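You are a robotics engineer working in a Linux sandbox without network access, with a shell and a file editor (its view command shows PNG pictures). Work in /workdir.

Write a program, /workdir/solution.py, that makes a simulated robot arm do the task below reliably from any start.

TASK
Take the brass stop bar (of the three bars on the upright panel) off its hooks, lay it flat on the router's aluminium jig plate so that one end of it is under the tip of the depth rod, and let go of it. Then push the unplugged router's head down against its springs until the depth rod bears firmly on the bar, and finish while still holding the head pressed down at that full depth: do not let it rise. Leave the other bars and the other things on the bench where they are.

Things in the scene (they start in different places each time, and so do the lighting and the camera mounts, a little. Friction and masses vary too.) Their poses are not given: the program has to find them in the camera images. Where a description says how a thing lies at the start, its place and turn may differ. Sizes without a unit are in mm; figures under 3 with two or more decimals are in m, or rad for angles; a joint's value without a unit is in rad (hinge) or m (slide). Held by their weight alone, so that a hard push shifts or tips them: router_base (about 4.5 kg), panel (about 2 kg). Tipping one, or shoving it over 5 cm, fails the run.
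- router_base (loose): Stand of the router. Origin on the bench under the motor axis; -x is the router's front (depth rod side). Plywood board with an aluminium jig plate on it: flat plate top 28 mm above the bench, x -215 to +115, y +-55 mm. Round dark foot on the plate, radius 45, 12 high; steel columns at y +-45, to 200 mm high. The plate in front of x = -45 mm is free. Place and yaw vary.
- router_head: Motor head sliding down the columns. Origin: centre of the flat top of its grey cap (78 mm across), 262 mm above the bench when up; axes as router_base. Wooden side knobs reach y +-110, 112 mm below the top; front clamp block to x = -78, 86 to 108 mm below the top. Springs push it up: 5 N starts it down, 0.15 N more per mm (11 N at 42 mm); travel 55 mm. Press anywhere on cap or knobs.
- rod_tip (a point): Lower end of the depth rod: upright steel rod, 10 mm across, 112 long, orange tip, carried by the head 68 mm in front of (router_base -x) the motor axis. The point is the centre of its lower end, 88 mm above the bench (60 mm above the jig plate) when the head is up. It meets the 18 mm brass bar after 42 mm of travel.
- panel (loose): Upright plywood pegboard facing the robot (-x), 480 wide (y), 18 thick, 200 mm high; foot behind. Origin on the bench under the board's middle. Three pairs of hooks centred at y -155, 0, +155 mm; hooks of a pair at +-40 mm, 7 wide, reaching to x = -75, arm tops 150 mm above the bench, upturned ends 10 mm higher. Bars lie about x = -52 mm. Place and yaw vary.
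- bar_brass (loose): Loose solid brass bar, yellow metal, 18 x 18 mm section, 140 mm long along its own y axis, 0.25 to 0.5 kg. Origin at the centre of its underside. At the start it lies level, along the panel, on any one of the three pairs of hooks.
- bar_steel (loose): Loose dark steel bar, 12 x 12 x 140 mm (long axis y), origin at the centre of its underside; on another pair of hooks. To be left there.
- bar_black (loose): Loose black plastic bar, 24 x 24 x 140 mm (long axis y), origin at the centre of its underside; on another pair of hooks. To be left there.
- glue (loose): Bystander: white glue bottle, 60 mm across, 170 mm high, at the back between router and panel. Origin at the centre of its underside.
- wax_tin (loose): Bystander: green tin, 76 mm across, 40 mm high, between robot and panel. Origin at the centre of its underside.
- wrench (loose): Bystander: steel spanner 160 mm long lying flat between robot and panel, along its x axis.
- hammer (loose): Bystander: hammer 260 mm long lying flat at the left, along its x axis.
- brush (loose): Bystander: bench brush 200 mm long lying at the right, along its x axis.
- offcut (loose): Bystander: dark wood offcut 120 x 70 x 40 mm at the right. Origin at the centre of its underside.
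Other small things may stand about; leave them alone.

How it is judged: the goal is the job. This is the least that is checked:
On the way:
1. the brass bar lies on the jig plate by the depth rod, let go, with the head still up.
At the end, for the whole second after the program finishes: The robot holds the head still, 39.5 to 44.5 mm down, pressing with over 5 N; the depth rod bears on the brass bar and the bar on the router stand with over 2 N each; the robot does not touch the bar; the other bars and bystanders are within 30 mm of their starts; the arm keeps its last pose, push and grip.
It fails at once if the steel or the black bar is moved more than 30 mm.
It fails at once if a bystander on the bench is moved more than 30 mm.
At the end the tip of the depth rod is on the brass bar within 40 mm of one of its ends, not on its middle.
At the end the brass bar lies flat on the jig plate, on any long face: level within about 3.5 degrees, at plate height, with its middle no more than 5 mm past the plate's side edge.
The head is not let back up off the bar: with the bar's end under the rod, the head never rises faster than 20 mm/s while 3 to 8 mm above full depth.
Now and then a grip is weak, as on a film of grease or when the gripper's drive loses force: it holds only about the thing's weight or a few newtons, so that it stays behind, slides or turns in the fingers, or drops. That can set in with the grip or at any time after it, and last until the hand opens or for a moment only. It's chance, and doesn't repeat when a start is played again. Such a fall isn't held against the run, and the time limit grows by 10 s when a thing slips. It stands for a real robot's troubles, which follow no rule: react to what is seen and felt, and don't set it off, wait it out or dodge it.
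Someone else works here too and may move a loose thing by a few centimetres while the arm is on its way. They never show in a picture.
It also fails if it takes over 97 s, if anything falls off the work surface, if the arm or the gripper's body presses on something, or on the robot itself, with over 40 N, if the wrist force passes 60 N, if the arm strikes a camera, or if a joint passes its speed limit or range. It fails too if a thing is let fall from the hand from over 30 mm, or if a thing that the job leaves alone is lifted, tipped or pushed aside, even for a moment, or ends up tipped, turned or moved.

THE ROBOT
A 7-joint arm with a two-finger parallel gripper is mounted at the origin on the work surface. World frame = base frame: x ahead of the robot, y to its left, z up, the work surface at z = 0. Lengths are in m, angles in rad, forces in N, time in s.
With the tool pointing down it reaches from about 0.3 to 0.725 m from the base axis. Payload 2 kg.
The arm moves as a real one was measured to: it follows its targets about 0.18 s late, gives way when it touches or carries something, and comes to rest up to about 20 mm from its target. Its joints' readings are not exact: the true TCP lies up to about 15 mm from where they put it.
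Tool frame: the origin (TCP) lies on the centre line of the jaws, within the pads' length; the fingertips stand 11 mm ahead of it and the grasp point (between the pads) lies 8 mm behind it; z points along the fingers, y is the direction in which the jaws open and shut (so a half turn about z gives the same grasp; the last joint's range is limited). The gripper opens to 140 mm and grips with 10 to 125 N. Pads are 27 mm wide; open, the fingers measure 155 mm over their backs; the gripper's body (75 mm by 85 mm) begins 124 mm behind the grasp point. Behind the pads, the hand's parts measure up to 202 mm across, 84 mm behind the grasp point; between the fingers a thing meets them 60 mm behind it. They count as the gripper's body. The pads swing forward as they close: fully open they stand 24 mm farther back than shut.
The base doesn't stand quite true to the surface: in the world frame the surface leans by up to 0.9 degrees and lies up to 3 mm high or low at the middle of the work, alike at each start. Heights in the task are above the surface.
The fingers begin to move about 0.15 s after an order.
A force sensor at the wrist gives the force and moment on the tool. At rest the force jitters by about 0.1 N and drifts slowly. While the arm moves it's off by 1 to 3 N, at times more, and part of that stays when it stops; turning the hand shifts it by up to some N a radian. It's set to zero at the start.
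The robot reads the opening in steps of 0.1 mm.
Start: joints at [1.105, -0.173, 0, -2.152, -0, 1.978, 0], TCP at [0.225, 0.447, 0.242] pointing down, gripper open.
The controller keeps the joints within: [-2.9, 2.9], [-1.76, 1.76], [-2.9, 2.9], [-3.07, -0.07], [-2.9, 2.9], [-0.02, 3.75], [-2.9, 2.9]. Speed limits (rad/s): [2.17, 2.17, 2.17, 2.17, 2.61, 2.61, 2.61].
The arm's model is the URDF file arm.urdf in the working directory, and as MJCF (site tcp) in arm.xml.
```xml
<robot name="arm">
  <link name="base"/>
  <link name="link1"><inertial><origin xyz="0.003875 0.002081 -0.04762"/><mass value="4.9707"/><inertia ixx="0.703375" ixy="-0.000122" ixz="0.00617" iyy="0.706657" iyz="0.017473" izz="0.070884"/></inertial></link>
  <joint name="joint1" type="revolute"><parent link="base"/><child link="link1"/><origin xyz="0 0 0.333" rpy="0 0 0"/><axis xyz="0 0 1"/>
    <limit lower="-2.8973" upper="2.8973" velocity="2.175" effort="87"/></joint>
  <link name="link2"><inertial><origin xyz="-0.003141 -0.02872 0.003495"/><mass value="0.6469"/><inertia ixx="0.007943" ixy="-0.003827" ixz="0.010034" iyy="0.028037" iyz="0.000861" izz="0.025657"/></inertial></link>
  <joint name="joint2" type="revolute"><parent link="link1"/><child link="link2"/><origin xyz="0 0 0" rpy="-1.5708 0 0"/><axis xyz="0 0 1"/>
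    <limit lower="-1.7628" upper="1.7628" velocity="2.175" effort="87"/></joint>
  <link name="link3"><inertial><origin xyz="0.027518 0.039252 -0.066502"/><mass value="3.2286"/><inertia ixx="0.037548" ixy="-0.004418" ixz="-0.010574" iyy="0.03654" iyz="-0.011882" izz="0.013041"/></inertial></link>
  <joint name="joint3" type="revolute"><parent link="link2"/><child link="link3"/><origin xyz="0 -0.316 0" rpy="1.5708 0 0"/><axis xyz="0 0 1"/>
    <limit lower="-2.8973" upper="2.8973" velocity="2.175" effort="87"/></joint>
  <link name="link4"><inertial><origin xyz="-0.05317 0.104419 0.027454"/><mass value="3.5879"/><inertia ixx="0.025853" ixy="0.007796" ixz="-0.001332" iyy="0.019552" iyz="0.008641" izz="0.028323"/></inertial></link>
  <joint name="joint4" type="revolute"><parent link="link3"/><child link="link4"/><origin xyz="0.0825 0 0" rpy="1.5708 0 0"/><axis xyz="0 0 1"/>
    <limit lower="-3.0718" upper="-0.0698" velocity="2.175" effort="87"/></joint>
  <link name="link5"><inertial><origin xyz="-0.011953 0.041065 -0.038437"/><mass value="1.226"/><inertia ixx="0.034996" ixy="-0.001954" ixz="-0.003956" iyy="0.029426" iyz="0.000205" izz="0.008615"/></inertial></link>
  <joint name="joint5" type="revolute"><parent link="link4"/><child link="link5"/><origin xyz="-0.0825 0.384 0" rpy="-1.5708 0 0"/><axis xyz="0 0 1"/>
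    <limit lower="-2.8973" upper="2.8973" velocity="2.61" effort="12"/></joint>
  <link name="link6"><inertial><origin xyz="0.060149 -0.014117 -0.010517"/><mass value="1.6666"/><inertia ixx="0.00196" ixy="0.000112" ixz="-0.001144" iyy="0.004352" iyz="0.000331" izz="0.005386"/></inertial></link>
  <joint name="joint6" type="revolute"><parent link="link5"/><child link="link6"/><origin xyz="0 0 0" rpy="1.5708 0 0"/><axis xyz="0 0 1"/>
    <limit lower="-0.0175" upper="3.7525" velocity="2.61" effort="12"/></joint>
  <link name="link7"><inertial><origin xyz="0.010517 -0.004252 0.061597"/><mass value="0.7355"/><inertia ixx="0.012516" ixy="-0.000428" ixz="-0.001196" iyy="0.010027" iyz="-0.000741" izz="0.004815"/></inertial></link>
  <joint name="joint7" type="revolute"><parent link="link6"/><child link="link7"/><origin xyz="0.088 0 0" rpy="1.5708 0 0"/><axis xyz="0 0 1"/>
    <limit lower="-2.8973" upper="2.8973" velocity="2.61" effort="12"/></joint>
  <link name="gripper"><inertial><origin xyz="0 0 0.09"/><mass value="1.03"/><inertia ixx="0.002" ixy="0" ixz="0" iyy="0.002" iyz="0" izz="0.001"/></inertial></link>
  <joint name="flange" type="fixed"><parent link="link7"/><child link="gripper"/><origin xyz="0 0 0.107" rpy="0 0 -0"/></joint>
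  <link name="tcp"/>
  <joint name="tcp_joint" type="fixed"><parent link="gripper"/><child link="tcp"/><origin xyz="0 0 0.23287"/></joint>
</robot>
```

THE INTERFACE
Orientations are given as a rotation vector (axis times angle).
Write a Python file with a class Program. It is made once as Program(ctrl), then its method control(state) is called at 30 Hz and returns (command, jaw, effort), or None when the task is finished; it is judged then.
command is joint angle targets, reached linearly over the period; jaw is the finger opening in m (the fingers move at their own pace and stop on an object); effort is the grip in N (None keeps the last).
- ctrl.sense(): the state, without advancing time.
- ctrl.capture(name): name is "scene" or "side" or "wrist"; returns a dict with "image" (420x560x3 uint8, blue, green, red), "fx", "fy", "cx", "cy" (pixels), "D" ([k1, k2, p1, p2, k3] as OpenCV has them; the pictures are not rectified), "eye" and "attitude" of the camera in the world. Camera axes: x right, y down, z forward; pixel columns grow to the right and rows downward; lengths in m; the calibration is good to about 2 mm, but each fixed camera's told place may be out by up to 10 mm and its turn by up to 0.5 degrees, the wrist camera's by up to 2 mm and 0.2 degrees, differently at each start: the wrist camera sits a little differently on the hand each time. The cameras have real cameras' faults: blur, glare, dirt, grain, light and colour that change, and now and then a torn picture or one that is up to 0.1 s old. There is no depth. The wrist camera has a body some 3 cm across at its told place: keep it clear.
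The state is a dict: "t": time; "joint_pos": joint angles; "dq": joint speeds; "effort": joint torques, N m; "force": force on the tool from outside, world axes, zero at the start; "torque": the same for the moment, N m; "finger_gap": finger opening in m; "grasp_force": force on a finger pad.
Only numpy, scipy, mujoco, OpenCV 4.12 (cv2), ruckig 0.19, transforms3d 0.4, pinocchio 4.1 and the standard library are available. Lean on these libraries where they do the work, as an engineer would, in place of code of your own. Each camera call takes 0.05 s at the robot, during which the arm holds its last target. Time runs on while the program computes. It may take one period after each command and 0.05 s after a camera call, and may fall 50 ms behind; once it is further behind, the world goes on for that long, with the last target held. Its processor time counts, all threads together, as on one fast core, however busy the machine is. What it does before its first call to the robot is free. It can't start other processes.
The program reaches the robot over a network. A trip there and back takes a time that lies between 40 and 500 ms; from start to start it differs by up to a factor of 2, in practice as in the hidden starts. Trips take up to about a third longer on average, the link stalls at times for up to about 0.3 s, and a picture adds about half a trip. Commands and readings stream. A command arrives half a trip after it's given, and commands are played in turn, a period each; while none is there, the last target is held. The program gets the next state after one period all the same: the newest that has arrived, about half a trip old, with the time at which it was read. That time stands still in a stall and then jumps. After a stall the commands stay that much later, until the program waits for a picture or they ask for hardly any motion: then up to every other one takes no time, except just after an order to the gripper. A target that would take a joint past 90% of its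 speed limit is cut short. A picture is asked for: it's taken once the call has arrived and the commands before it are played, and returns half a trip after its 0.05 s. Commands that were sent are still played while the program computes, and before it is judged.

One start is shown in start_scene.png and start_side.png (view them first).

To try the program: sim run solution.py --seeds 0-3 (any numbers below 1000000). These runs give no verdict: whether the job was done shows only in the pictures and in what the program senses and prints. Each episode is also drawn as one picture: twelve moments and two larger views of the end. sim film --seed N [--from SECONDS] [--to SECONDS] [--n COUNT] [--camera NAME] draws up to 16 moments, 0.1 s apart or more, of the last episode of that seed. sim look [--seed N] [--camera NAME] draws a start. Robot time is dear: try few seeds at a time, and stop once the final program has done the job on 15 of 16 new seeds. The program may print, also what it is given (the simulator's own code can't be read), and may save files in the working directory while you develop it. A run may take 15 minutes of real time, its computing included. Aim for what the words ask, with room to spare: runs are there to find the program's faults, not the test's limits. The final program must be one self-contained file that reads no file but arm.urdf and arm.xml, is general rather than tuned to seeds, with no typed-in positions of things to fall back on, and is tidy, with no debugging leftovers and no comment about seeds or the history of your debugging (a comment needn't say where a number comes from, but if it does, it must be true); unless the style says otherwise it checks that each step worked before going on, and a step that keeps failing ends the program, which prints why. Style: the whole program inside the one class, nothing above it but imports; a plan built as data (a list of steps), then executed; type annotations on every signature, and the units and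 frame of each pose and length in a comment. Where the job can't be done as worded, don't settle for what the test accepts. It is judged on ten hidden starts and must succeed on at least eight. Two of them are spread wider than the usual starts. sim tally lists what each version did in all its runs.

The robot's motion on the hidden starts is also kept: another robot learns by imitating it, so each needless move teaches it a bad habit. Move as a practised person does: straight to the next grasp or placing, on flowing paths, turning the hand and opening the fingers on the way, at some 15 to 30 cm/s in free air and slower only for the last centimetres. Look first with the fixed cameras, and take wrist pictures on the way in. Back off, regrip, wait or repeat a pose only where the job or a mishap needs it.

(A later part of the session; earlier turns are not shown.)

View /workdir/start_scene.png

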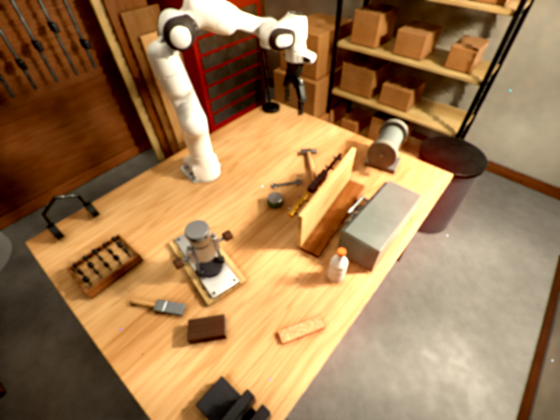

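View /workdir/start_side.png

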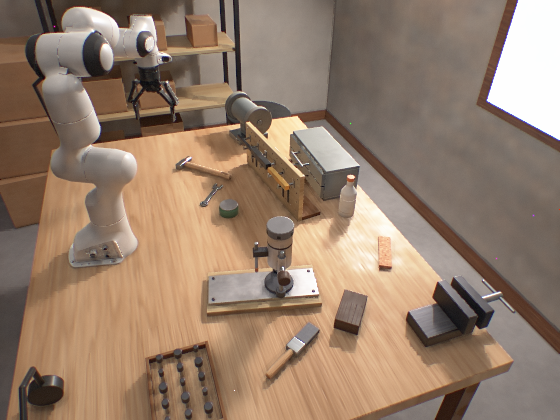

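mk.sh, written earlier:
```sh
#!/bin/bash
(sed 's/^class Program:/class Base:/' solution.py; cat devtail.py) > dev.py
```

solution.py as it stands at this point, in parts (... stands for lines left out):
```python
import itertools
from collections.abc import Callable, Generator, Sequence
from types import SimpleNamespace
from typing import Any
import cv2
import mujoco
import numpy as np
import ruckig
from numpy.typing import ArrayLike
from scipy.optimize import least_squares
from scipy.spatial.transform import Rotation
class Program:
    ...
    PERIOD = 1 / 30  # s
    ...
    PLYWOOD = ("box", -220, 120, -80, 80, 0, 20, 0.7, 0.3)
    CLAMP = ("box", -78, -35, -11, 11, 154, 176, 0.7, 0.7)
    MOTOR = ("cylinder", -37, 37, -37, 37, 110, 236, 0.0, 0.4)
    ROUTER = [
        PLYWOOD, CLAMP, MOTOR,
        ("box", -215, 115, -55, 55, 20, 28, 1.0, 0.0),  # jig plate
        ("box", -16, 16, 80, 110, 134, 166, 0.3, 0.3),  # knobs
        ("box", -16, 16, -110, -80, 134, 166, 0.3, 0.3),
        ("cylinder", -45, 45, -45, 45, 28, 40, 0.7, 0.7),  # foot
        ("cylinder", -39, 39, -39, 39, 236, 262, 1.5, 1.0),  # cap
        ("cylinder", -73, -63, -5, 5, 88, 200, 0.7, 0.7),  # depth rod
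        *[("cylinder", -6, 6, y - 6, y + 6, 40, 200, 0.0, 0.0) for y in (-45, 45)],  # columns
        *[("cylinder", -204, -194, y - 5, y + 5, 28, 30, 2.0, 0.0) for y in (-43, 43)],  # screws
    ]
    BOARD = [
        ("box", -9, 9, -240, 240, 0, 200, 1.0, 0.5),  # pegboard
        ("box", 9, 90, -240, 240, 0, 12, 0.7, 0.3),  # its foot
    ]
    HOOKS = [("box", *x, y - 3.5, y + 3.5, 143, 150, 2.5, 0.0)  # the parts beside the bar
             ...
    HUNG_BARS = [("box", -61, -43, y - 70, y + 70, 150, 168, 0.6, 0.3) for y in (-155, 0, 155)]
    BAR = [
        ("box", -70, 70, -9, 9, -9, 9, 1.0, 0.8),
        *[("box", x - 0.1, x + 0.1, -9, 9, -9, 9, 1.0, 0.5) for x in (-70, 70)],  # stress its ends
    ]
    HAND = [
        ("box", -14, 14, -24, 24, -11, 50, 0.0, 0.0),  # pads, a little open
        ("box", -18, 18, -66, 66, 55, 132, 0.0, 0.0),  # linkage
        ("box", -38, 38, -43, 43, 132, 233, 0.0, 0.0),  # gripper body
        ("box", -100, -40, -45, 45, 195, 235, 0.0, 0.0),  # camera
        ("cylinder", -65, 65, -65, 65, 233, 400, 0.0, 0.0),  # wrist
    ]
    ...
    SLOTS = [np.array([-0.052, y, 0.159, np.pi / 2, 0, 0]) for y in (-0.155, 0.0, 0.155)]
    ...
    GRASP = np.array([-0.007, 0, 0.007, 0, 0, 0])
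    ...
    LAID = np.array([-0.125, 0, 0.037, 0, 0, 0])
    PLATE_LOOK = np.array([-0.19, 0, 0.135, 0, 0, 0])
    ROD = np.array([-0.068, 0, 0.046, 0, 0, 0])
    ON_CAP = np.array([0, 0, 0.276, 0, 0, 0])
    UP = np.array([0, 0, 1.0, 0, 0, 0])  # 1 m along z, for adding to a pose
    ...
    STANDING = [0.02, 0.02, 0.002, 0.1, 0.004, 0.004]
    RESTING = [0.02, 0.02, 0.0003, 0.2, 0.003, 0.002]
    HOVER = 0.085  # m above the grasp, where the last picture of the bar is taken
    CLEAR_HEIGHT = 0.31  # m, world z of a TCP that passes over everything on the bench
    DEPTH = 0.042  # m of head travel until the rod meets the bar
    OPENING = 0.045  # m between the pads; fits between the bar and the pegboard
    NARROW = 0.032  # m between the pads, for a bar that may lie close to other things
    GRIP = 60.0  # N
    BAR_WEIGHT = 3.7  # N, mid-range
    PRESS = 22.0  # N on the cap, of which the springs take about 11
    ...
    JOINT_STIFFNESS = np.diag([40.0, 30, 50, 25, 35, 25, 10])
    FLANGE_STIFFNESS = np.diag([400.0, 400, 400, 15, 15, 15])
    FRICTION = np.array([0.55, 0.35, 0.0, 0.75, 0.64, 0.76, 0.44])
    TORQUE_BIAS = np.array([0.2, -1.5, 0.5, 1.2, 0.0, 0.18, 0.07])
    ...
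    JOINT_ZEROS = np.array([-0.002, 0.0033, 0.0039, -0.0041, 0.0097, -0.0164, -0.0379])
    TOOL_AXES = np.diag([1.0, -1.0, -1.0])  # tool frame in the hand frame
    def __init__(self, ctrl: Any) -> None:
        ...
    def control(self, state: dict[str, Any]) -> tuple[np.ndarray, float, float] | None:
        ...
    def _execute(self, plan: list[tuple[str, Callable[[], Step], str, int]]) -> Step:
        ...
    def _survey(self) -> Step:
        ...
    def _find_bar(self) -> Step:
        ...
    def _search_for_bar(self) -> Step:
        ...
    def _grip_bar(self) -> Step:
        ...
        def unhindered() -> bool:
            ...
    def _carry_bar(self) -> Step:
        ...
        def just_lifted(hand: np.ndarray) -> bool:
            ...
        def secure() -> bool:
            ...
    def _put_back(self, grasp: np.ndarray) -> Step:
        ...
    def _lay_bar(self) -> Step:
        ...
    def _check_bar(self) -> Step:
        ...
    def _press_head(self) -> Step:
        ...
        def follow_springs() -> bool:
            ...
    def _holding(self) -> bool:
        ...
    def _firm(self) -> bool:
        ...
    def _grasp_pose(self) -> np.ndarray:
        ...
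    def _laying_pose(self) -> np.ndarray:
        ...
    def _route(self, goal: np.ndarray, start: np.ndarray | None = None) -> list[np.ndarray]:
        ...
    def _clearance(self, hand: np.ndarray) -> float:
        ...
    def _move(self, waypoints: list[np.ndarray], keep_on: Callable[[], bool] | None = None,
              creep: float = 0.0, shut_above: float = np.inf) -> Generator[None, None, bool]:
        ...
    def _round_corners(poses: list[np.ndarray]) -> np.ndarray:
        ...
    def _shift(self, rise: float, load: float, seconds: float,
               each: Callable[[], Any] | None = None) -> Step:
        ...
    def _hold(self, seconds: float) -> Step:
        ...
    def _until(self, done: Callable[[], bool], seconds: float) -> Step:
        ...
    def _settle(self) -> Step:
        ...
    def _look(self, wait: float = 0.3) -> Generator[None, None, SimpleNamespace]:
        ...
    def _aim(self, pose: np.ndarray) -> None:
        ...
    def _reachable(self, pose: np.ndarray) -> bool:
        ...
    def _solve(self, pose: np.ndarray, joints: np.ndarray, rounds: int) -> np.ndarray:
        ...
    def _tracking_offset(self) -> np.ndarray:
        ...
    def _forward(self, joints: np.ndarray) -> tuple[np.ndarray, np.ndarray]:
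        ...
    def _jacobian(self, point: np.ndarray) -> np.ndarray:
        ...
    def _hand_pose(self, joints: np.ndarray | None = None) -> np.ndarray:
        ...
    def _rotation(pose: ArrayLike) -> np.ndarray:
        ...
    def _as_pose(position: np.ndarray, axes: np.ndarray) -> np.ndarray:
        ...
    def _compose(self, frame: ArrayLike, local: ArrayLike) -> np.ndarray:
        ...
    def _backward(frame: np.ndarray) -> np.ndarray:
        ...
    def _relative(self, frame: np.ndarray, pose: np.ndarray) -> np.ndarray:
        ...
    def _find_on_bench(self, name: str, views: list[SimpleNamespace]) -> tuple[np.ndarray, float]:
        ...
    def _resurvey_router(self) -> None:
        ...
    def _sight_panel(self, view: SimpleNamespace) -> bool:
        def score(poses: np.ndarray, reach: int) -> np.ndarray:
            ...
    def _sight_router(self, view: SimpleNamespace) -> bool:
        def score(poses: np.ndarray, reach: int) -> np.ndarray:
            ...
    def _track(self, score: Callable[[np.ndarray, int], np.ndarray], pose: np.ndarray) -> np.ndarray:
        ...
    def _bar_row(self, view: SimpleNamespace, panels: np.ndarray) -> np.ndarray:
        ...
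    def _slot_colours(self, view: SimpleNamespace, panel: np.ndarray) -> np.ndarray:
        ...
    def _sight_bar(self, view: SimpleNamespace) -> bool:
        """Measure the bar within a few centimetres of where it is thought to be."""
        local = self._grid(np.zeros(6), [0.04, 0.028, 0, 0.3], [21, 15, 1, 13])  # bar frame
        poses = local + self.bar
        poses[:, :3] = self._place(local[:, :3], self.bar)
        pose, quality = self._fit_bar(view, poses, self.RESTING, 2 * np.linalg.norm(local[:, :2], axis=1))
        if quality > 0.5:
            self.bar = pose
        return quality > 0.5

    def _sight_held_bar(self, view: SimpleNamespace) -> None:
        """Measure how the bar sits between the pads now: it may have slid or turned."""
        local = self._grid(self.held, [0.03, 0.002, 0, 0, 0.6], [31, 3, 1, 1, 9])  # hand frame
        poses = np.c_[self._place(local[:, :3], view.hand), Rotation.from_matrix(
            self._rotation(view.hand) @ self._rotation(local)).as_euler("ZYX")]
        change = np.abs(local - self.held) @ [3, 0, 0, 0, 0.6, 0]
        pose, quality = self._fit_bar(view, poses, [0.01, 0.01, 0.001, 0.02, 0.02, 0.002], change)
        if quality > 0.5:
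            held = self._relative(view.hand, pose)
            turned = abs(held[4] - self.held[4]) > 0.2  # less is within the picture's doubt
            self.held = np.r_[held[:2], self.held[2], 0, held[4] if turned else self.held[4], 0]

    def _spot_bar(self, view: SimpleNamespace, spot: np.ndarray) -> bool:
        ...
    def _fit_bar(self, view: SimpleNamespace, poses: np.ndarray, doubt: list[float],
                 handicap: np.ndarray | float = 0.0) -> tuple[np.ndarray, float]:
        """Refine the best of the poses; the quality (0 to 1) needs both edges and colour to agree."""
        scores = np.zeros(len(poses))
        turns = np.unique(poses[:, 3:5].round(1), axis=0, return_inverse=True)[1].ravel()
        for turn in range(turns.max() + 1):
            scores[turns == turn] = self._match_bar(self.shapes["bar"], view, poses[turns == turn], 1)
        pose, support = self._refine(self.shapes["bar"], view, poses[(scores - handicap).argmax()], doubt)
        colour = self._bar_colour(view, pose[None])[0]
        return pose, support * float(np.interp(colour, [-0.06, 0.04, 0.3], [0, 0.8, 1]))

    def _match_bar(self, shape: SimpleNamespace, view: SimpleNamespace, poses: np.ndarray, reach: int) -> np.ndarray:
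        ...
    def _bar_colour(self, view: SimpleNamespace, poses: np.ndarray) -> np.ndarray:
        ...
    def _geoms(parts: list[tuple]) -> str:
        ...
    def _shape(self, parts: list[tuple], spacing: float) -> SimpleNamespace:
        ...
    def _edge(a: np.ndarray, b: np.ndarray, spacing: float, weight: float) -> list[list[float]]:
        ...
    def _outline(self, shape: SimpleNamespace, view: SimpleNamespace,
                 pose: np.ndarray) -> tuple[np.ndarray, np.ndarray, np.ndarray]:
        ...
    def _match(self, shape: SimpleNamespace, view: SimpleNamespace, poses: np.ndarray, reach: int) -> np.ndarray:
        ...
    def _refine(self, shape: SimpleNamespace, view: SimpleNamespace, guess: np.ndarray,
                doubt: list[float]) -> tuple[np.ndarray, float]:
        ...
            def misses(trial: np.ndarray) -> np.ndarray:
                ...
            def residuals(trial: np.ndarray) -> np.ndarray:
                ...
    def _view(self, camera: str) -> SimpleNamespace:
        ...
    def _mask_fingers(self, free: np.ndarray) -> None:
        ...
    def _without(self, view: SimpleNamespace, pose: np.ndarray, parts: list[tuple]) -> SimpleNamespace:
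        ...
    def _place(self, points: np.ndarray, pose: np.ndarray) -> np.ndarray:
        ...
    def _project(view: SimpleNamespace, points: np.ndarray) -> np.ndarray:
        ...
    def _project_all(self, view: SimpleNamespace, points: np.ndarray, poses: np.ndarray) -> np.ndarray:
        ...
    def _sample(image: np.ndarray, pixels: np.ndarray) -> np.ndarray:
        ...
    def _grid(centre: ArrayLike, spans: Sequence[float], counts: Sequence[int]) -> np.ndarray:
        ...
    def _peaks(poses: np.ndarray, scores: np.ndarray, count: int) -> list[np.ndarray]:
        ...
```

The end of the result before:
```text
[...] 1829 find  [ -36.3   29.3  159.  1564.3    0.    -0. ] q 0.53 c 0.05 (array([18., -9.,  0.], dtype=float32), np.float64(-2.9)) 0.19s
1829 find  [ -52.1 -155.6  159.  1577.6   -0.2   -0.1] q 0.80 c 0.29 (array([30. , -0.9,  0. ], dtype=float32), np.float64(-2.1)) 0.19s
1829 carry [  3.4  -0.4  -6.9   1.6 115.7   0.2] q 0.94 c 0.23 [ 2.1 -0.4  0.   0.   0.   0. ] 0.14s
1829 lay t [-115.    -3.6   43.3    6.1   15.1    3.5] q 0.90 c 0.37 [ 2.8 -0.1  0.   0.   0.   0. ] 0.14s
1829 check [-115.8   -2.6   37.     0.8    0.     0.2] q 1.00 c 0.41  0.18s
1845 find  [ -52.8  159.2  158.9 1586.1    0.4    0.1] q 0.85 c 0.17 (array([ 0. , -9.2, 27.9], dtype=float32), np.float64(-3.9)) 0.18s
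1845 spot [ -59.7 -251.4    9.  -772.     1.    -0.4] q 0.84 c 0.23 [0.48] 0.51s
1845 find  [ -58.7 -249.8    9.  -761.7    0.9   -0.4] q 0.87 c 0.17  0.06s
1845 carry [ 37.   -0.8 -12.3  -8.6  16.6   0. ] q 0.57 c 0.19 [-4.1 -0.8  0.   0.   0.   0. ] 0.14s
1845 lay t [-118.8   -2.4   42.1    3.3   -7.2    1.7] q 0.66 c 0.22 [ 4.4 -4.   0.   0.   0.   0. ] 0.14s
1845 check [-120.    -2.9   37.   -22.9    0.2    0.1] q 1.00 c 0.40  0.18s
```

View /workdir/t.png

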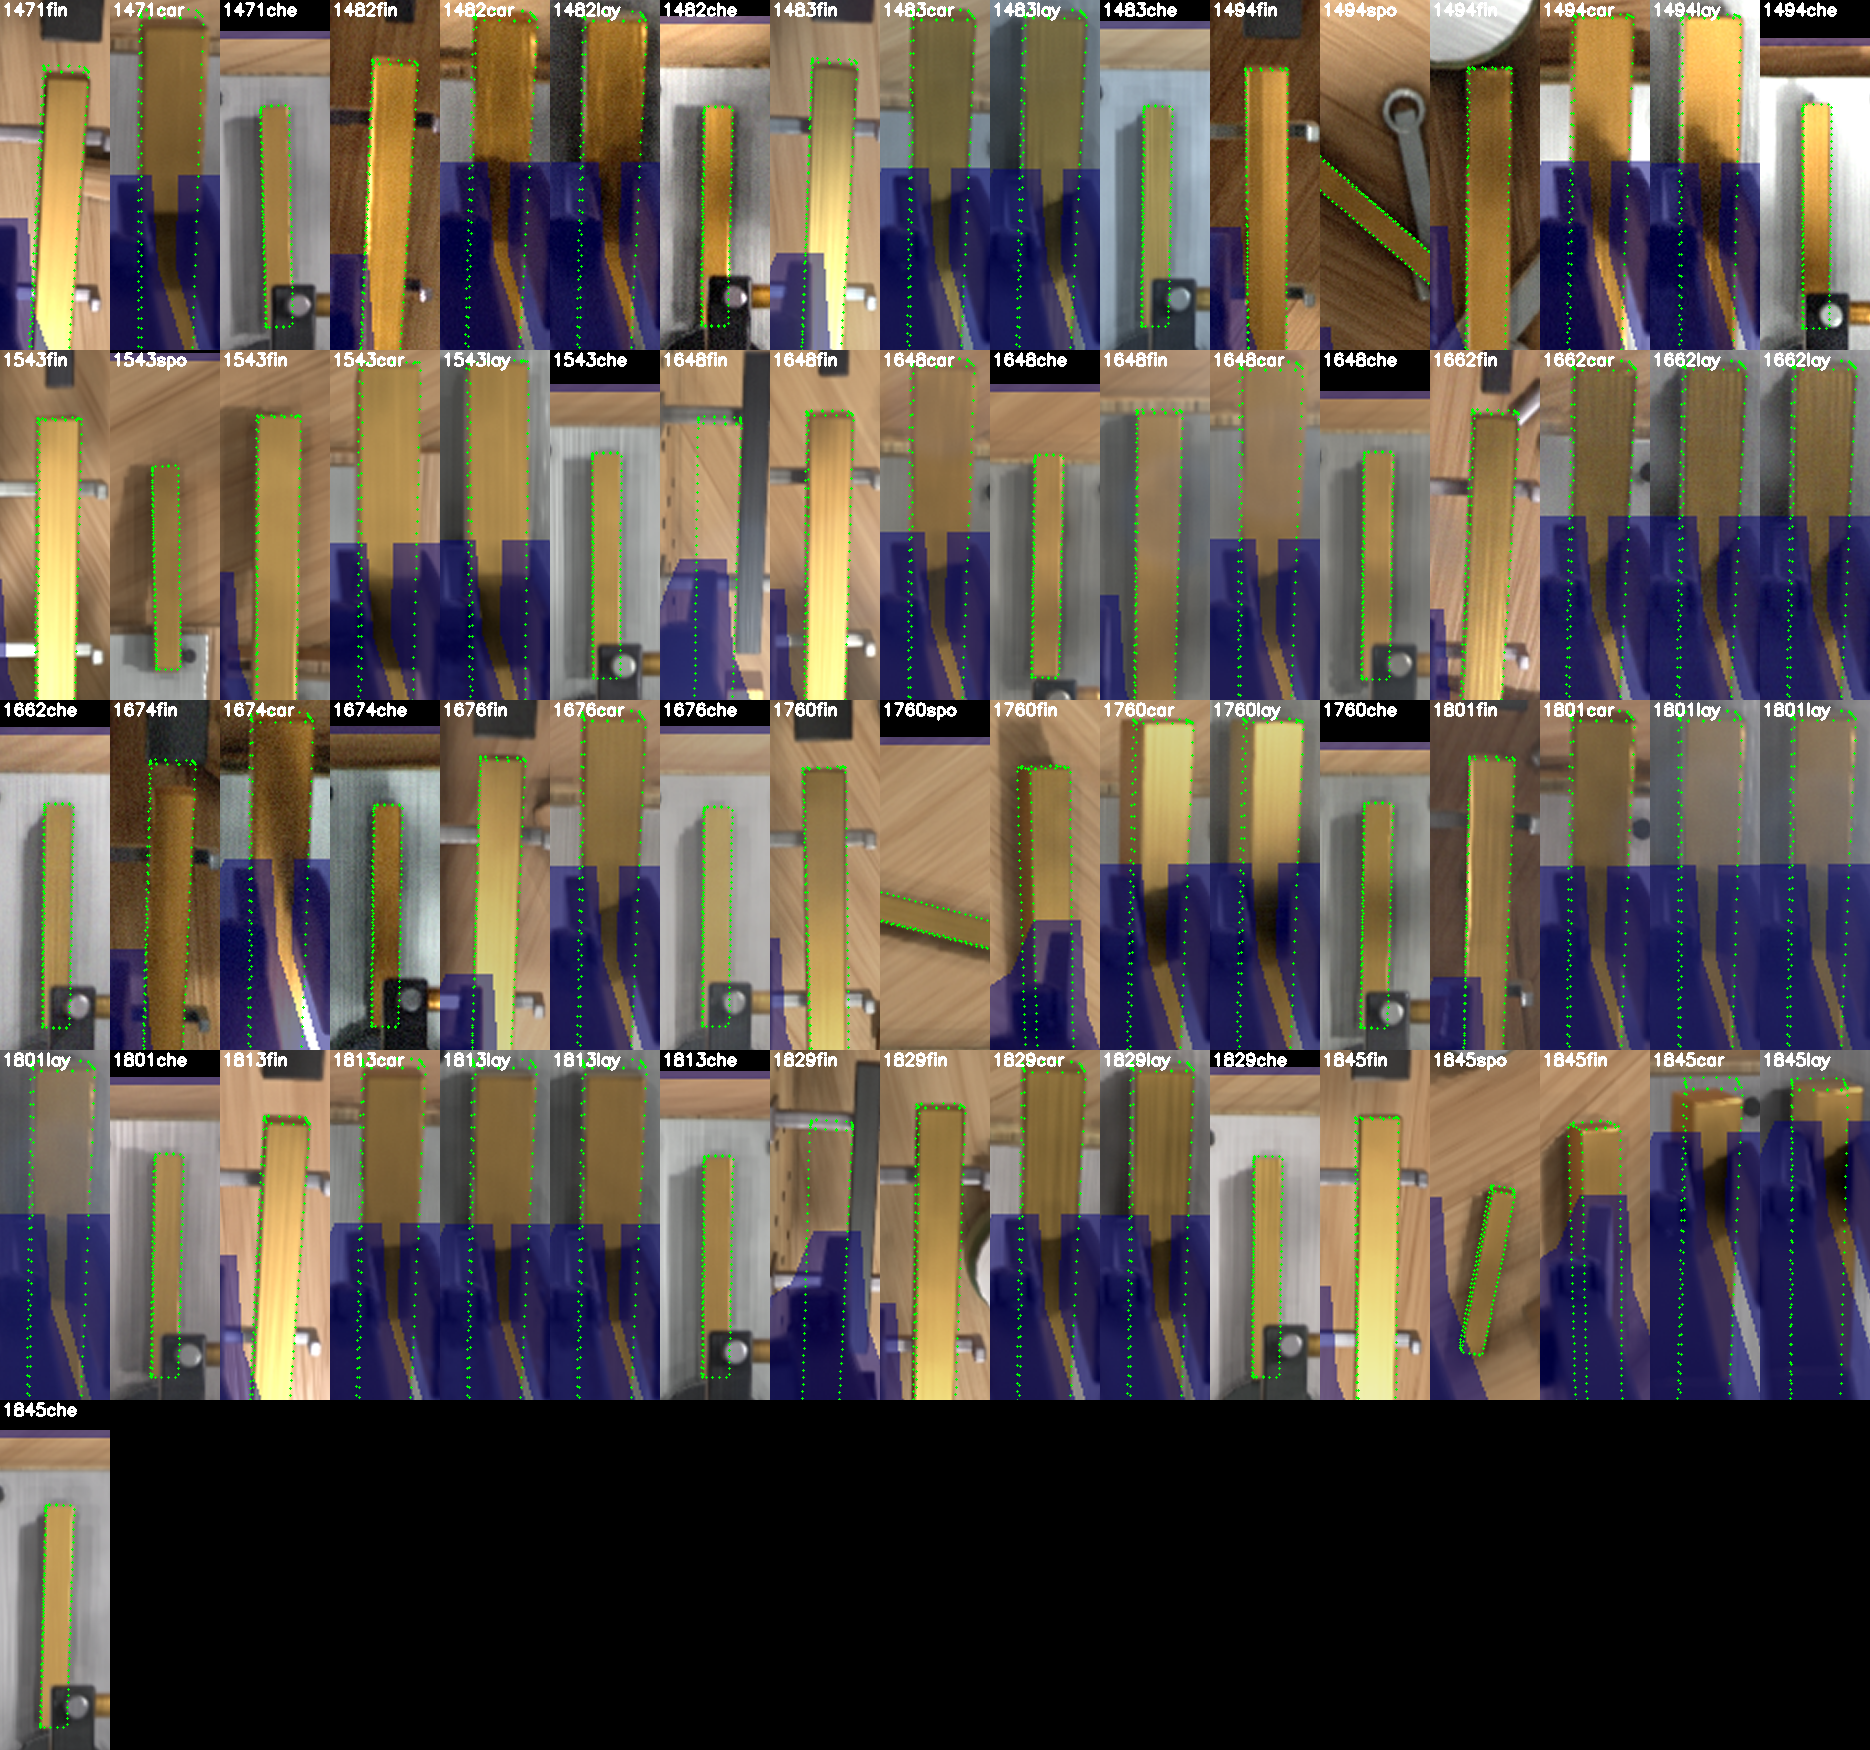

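```bash
cd /workdir; python - <<'E'
exec(open('ed.py').read())
rep("[-0.06, 0.04, 0.3], [0, 0.8, 1]","[0, 0.12, 0.3], [0, 0.85, 1]")
rep("        if quality > 0.5:\n            held =","        if quality > 0.4:\n            held =")
save()
E
rm inject.txt; ./mk.sh; sim run dev.py --seeds 14-21 | grep -v -e drawn -e survey
```

```text
seed 14: ran (19.32 s, 1.41 s of it while the program computed)
  peaks (forces smoothed over 0.04 s; joint_speed as a share of its limit): {'wrist_N': 21.0, 'joint_speed': 0.45}
  printed:
         bare panel moved [ 7.  0. -1. -2.] z -1.2 sup 0.85
         bar rel [ -53.1  156.9  159.  1565.5    0.3    0.2] q 0.76 col 0.24
      [0.0-3.8] find the bar err [ 1.5 -0.2 -0.  -0.7] F [-0.3  0.2 -0.1] gap 45.0 gf 0
      [3.8-6.1] grip the bar err [1.7 0.9 0.7 0.6] F [-0.   0.6 -1.1] gap 14.3 gf 62
         router moved [ 5. -2. -0. -2.] z -0.3 sup 0.88
         bar rel [ 5.6  0.9 -7.9 -2.1 -3.1  0. ] q 0.79 col 0.25 held [ 5.7  0.  -7.7 -0.   0.9 -0. ]
      [6.1-9.8] carry the bar err [ 0.5 -4.2 -2.  -1.2] F [-0.2  0.3 -3.2] gap 14.3 gf 62
         router moved [-1. -0.  0. -4.] z -0.1 sup 0.95
         bar rel [-122.6   -1.1   39.8    7.2   -2.6   -0.7] q 0.74 col 0.30
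      [9.8-12.6] lay the bar err [ 2.  -0.7  2.5  0.7] F [ 0.1  0.2 -0. ] gap 24.2 gf 0
         router moved [0. 0. 1. 2.] z 0.4 sup 0.84
         bar rel [-122.9   -0.5   37.    -1.7   -0.     0.1] q 1.00 col 0.44
      [12.6-15.2] check the bar err [ 2.9 -0.3 -0.1  1.1] F [-0.3 -0.   0.2] gap 0.0 gf 0
    Done: holding the head 42 mm down with 20 N.
      [15.2-17.9] press the head err [ 2.5 -0.6 -2.5  0.6] F [-0.5  0.  19.8] gap 0.0 gf 10
    key 1584_12455
seed 15: ran (19.98 s, 1.35 s of it while the program computed)
  peaks (forces smoothed over 0.04 s; joint_speed as a share of its limit): {'wrist_N': 21.37, 'joint_speed': 0.42}
  printed:
         bare panel moved [ 4.  5. -3.  1.] z -2.6 sup 0.88
         bar rel [ -53.2  153.6  159.  1577.4   -0.5    0.3] q 0.93 col 0.23
      [0.0-4.0] find the bar err [ 0.6  0.  -0.1 -1.6] F [-0.3  0.6  0.2] gap 45.0 gf 0
      [4.0-6.5] grip the bar err [ 1.7  0.6  0.6 -1.8] F [ 0.3 -0.   4.5] gap 14.4 gf 63
         router moved [ 1. -4.  0.  3.] z 0.0 sup 0.87
         bar rel [ 6.1 -2.  -7.7 -6.6  1.4 -0. ] q 0.78 col 0.14 held [ 6.6  0.  -7.7  0.   3.5 -0. ]
      [6.5-10.1] carry the bar err [ 0.6 -3.2 -0.1 -2.7] F [ 0.2 -0.5 -3.1] gap 14.4 gf 62
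         router moved [0. 0. 0. 0.] z 0.1 sup 0.83
         bar rel [-123.9    2.    37.8    2.4   -3.3    2.3] q 0.86 col 0.27
      [10.1-13.0] lay the bar err [1.7 1.  0.9 0. ] F [ 0.1 -0.3 -0.3] gap 14.4 gf 62
         router moved [1. 0. 1. 3.] z 0.7 sup 0.88
         bar rel [-124.7    1.7   37.     0.6   -0.     0.2] q 1.00 col 0.39
      [13.0-15.8] check the bar err [ 3.8 -0.7 -0.1 -0.3] F [-0.1 -0.5  0.3] gap 0.0 gf 0
    Done: holding the head 41 mm down with 21 N.
      [15.8-18.4] press the head err [ 1.4 -0.7 -2.6  2.8] F [-0.8  0.  21.3] gap 0.0 gf 11
    key 1623_12286
seed 16: ran (19.85 s, 1.35 s of it while the program computed)
  peaks (forces smoothed over 0.04 s; joint_speed as a share of its limit): {'wrist_N': 21.26, 'joint_speed': 0.42}; upsets: ['router_base was moved 20 mm at 9.3 s']
  printed:
         bare panel moved [ -1.   2.   0. -21.] z 0.1 sup 0.92
         bar rel [ -52.9    1.7  158.9 1571.8    0.5    0.3] q 0.92 col 0.24
      [0.0-4.3] find the bar err [ 0.5 -0.4 -0.2 -1.7] F [ 0.2 -0.   0.2] gap 45.0 gf 0
      [4.3-6.7] grip the bar err [0.5 1.5 0.5 0.3] F [-0.8 -1.2  2.2] gap 15.2 gf 43
         router moved [16. -9.  0. -3.] z 0.0 sup 0.82
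         bar rel [ 5.3 -0.2 -7.4  5.9  5.6 -0.1] q 0.77 col 0.20 held [ 5.5  0.  -7.5 -0.   2.3 -0. ]
      [6.7-10.1] carry the bar err [ 0.3 -3.8  0.9 -2.1] F [-0.5  0.5 -2.2] gap 14.2 gf 62
         router moved [-1.  0.  0.  1.] z 0.1 sup 0.96
         bar rel [-122.    -0.    40.1    2.9  -10.8    1. ] q 0.85 col 0.27
      [10.1-13.0] lay the bar err [ 2.1 -1.1  3.4 -0.2] F [-1.1  0.7  1.5] gap 14.2 gf 62
         router moved [1. 0. 1. 2.] z 1.2 sup 0.91
         bar rel [-122.6   -0.    37.     2.3   -0.     0.2] q 1.00 col 0.39
      [13.0-15.7] check the bar err [ 3.4 -1.3 -0.1  0.4] F [-0.7  0.5  0.2] gap 0.0 gf 0
    Done: holding the head 41 mm down with 21 N.
      [15.7-18.3] press the head err [ 1.6 -1.  -2.9  0.3] F [-1.7  1.  21.4] gap 0.0 gf 10
    key 1849_12553
seed 17: ran (19.86 s, 1.38 s of it while the program computed)
  peaks (forces smoothed over 0.04 s; joint_speed as a share of its limit): {'wrist_N': 21.38, 'joint_speed': 0.43}
  printed:
         bare panel moved [  5.   1.   0. -11.] z 0.2 sup 0.83
         bar rel [ -52.3 -159.6  159.  1584.5   -0.4    0.1] q 0.88 col 0.29
      [0.0-4.6] find the bar err [ 0.2 -0.8 -0.5 -1.9] F [-0.2 -0.1  0.1] gap 45.0 gf 0
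      [4.6-7.0] grip the bar err [ 0.4  1.6  0.9 -0.5] F [ 0.3  0.1 -0.3] gap 14.3 gf 62
         router moved [ -2.  -3.   0. -11.] z 0.0 sup 0.84
         bar rel [ 5.  -0.1 -7.7 -2.   3.8 -0.1] q 0.79 col 0.32 held [ 5.4  0.  -7.9  0.   2.5 -0. ]
      [7.0-10.2] carry the bar err [-0.1 -3.5 -0.7 -2.3] F [ 0.4 -0.3 -2.8] gap 14.3 gf 62
         router moved [-1.  0.  0. -1.] z 0.3 sup 0.86
         bar rel [-121.    -0.6   39.9   -7.8   -8.2    0.8] q 0.84 col 0.38
      [10.2-13.1] lay the bar err [ 2.1 -1.2  3.2 -0.4] F [ 0.3 -0.4 -1.5] gap 15.2 gf 47
         router moved [1. 1. 1. 3.] z 1.5 sup 0.86
         bar rel [-121.8   -0.2   37.    -6.7    0.     0.2] q 1.00 col 0.45
      [13.1-15.7] check the bar err [ 2.6 -0.6 -0.2  0.4] F [0.4 0.  0.4] gap 0.0 gf 0
    Done: holding the head 38 mm down with 21 N.
      [15.7-18.4] press the head err [ 1.5 -0.9 -2.6  0.3] F [-0.4  0.3 21.4] gap 0.0 gf 11
    key 1603_12502
seed 18: ran (21.57 s, 1.48 s of it while the program computed)
  peaks (forces smoothed over 0.04 s; joint_speed as a share of its limit): {'wrist_N': 21.57, 'joint_speed': 0.49}; upsets: ['router_base was moved 35 mm at 10.8 s']
  printed:
         bare panel moved [ -7. -12.  -2.   2.] z -2.2 sup 0.88
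         bar rel [ -52.1  156.6  158.9 1568.1    0.7    0.3] q 0.97 col 0.28
      [0.0-3.8] find the bar err [ 1.7 -0.5 -1.5 -1.1] F [-0.5 -0.1  0.1] gap 45.0 gf 0
      [3.8-6.1] grip the bar err [1.6 1.6 0.3 1.1] F [-0.4  0.5 -1.6] gap 14.3 gf 62
         router moved [ -5. -11.  -0.  -4.] z -0.1 sup 0.82
         bar rel [ 5.8  0.9 -7.4 -2.2 -5.4  0.1] q 0.91 col 0.27 held [ 5.1  0.  -7.3 -0.  -0.9  0. ]
      [6.1-10.0] carry the bar err [ 0.3 -3.5 -3.4 -2. ] F [ 0.4  0.1 -4. ] gap 14.3 gf 62
         router moved [30. 17.  0. -2.] z -0.1 sup 0.94
         bar rel [-142.2  -28.5   39.1    4.5   -9.5    3.3] q 0.77 col 0.15
         router moved [-0. -0.  0. -1.] z 0.0 sup 0.84
         bar rel [-124.9    1.4   38.8    6.3   -9.4    4. ] q 0.81 col 0.16
      [10.0-14.8] lay the bar err [1.9 2.6 1.7 1.2] F [ 0.2  0.1 -0.6] gap 18.4 gf 1
         router moved [1. 0. 2. 2.] z 1.5 sup 0.86
         bar rel [-125.6    1.4   37.     6.4   -0.1    0.2] q 0.90 col 0.18
      [14.8-17.5] check the bar err [ 2.9 -0.2 -1.7 -0. ] F [ 0.8  0.2 -0.1] gap 0.0 gf 0
    Done: holding the head 41 mm down with 22 N.
      [17.5-20.1] press the head err [ 3.6 -1.5 -3.7  2.7] F [ 0.1  0.2 21.7] gap 0.0 gf 11
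    key 1549_12302
seed 19: ran (19.74 s, 1.42 s of it while the program computed)
  peaks (forces smoothed over 0.04 s; joint_speed as a share of its limit): {'wrist_N': 21.4, 'joint_speed': 0.47}
  printed:
         bare panel moved [ 5. -1. -2.  5.] z -1.8 sup 0.82
         bar rel [ -53.3 -150.6  158.9 1567.3    0.4    0.3] q 0.78 col 0.26
      [0.0-4.3] find the bar err [ 0.2 -0.8 -0.7 -2.1] F [-0.   0.2 -0. ] gap 45.0 gf 0
      [4.3-6.6] grip the bar err [ 0.5  1.1  0.8 -0.5] F [ 0.1  0.6 -1. ] gap 14.4 gf 62
         router moved [ 1. -8. -3. -3.] z -2.7 sup 0.78
         bar rel [ 3.3 -1.  -7.7  3.4  3.9 -0. ] q 0.83 col 0.34 held [ 5.9  0.  -7.8  0.   3.3 -0. ]
      [6.6-9.8] carry the bar err [ 1.7 -3.2 -0.3 -1.5] F [ 0.  -0.  -2.6] gap 14.4 gf 62
         router moved [-0.  1.  2.  1.] z -0.4 sup 0.83
         bar rel [-121.2    1.8   38.1   -6.4   -6.6    3.9] q 0.89 col 0.33
      [9.8-12.8] lay the bar err [ 3.   0.3  3.1 -1.2] F [ 0.1 -0.6 -0. ] gap 22.3 gf 0
         router moved [ 1.  1. -0.  3.] z -0.6 sup 0.83
         bar rel [-121.6    1.7   37.     0.7   -0.     0.2] q 1.00 col 0.33
      [12.8-15.6] check the bar err [ 3.5 -0.3  0.4 -0.4] F [ 0.1 -0.1 -0.2] gap 0.0 gf 0
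    Done: holding the head 40 mm down with 22 N.
      [15.6-18.3] press the head err [ 2.  -1.3 -1.2  2.5] F [-0.1 -0.4 21.4] gap 0.0 gf 11
    key 1670_12416
seed 20: ran (18.64 s, 1.35 s of it while the program computed)
  peaks (forces smoothed over 0.04 s; joint_speed as a share of its limit): {'wrist_N': 21.43, 'joint_speed': 0.4}; upsets: ['router_base was moved 26 mm at 8.5 s']
  printed:
         bare panel moved [-2.  6.  0.  5.] z 0.5 sup 0.92
         bar rel [ -53.5   -4.2  159.  1577.    -0.4    0.2] q 0.91 col 0.33
      [0.0-3.8] find the bar err [ 0.1 -0.7  0.  -2.1] F [-0.4 -0.2  0.5] gap 45.0 gf 0
      [3.8-6.1] grip the bar err [ 0.5  0.9  1.6 -1.7] F [ 2.3 -0.1 -2.7] gap 14.2 gf 61
         router moved [-22.  19.  -0.  -8.] z -0.2 sup 0.84
         bar rel [ 4.1 -0.4 -8.6  0.5  3.2  0.1] q 0.89 col 0.38 held [ 6.   0.  -8.6  0.   3.4 -0. ]
      [6.1-9.2] carry the bar err [-0.4 -3.  -2.8 -2.1] F [ 1.4 -0.7 -3.8] gap 13.9 gf 61
         router moved [-1.  0.  0.  1.] z 0.0 sup 0.86
         bar rel [-119.6   -1.2   42.9   -3.9  -17.8   -1.5] q 0.86 col 0.42
      [9.2-11.9] lay the bar err [ 2.9 -2.   6.  -0.2] F [ 0.7 -0.5 -0. ] gap 23.8 gf 0
         router moved [1. 0. 0. 3.] z 0.2 sup 0.86
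         bar rel [-119.2   -0.8   37.     5.4   -0.     0.1] q 1.00 col 0.53
      [11.9-14.5] check the bar err [ 3.5 -1.1 -0.4  0.4] F [ 0.7 -0.4  0. ] gap 0.0 gf 0
    Done: holding the head 41 mm down with 22 N.
      [14.5-17.2] press the head err [ 1.4 -0.8 -1.9  0.1] F [ 0.4 -0.2 21.6] gap 0.0 gf 11
    key 1566_12517
seed 21: ran (20.12 s, 1.35 s of it while the program computed)
  peaks (forces smoothed over 0.04 s; joint_speed as a share of its limit): {'wrist_N': 21.14, 'joint_speed': 0.42}
  printed:
         bare panel moved [ 7. -3. -2.  4.] z -1.7 sup 0.85
         bar rel [ -50.5   -1.6  158.9 1569.7    0.3    0.1] q 0.76 col 0.31
      [0.0-4.1] find the bar err [ 0.4 -0.3 -0.2 -1.8] F [-0.1  0.2  0.2] gap 45.0 gf 0
      [4.1-6.5] grip the bar err [ 0.4  1.5  0.7 -0.4] F [ 0.2  0.7 -0.8] gap 14.3 gf 62
         router moved [ 5.  3. -3.  2.] z -2.6 sup 0.86
         bar rel [ 5.5  0.4 -7.6  6.9  7.5 -0. ] q 0.95 col 0.50 held [ 5.5  0.  -7.7  0.   1.9 -0. ]
      [6.5-10.4] carry the bar err [-0.3 -3.5 -1.6 -2.5] F [-0.2 -0.4 -3.5] gap 14.3 gf 62
         router moved [-0.  1.  3.  6.] z 0.0 sup 0.82
         bar rel [-120.8   -1.    39.3  -17.7    1.6    1.6] q 0.86 col 0.54
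      [10.4-13.2] lay the bar err [ 2.6 -1.7  4.8 -0.7] F [-0.7  0.3  2.5] gap 14.3 gf 62
         router moved [ 1. -0.  2. -3.] z 1.6 sup 0.87
         bar rel [-122.5    0.1   37.    -0.9   -0.     0.2] q 1.00 col 0.53
      [13.2-16.0] check the bar err [ 3.3 -1.6 -0.1  0.3] F [-0. -0.  0.] gap 0.0 gf 0
    Done: holding the head 38 mm down with 21 N.
      [16.0-18.6] press the head err [ 1.2 -1.1 -2.5  0.4] F [-1.   0.1 20.7] gap 0.0 gf 10
    key 1576_12291
8 run
```

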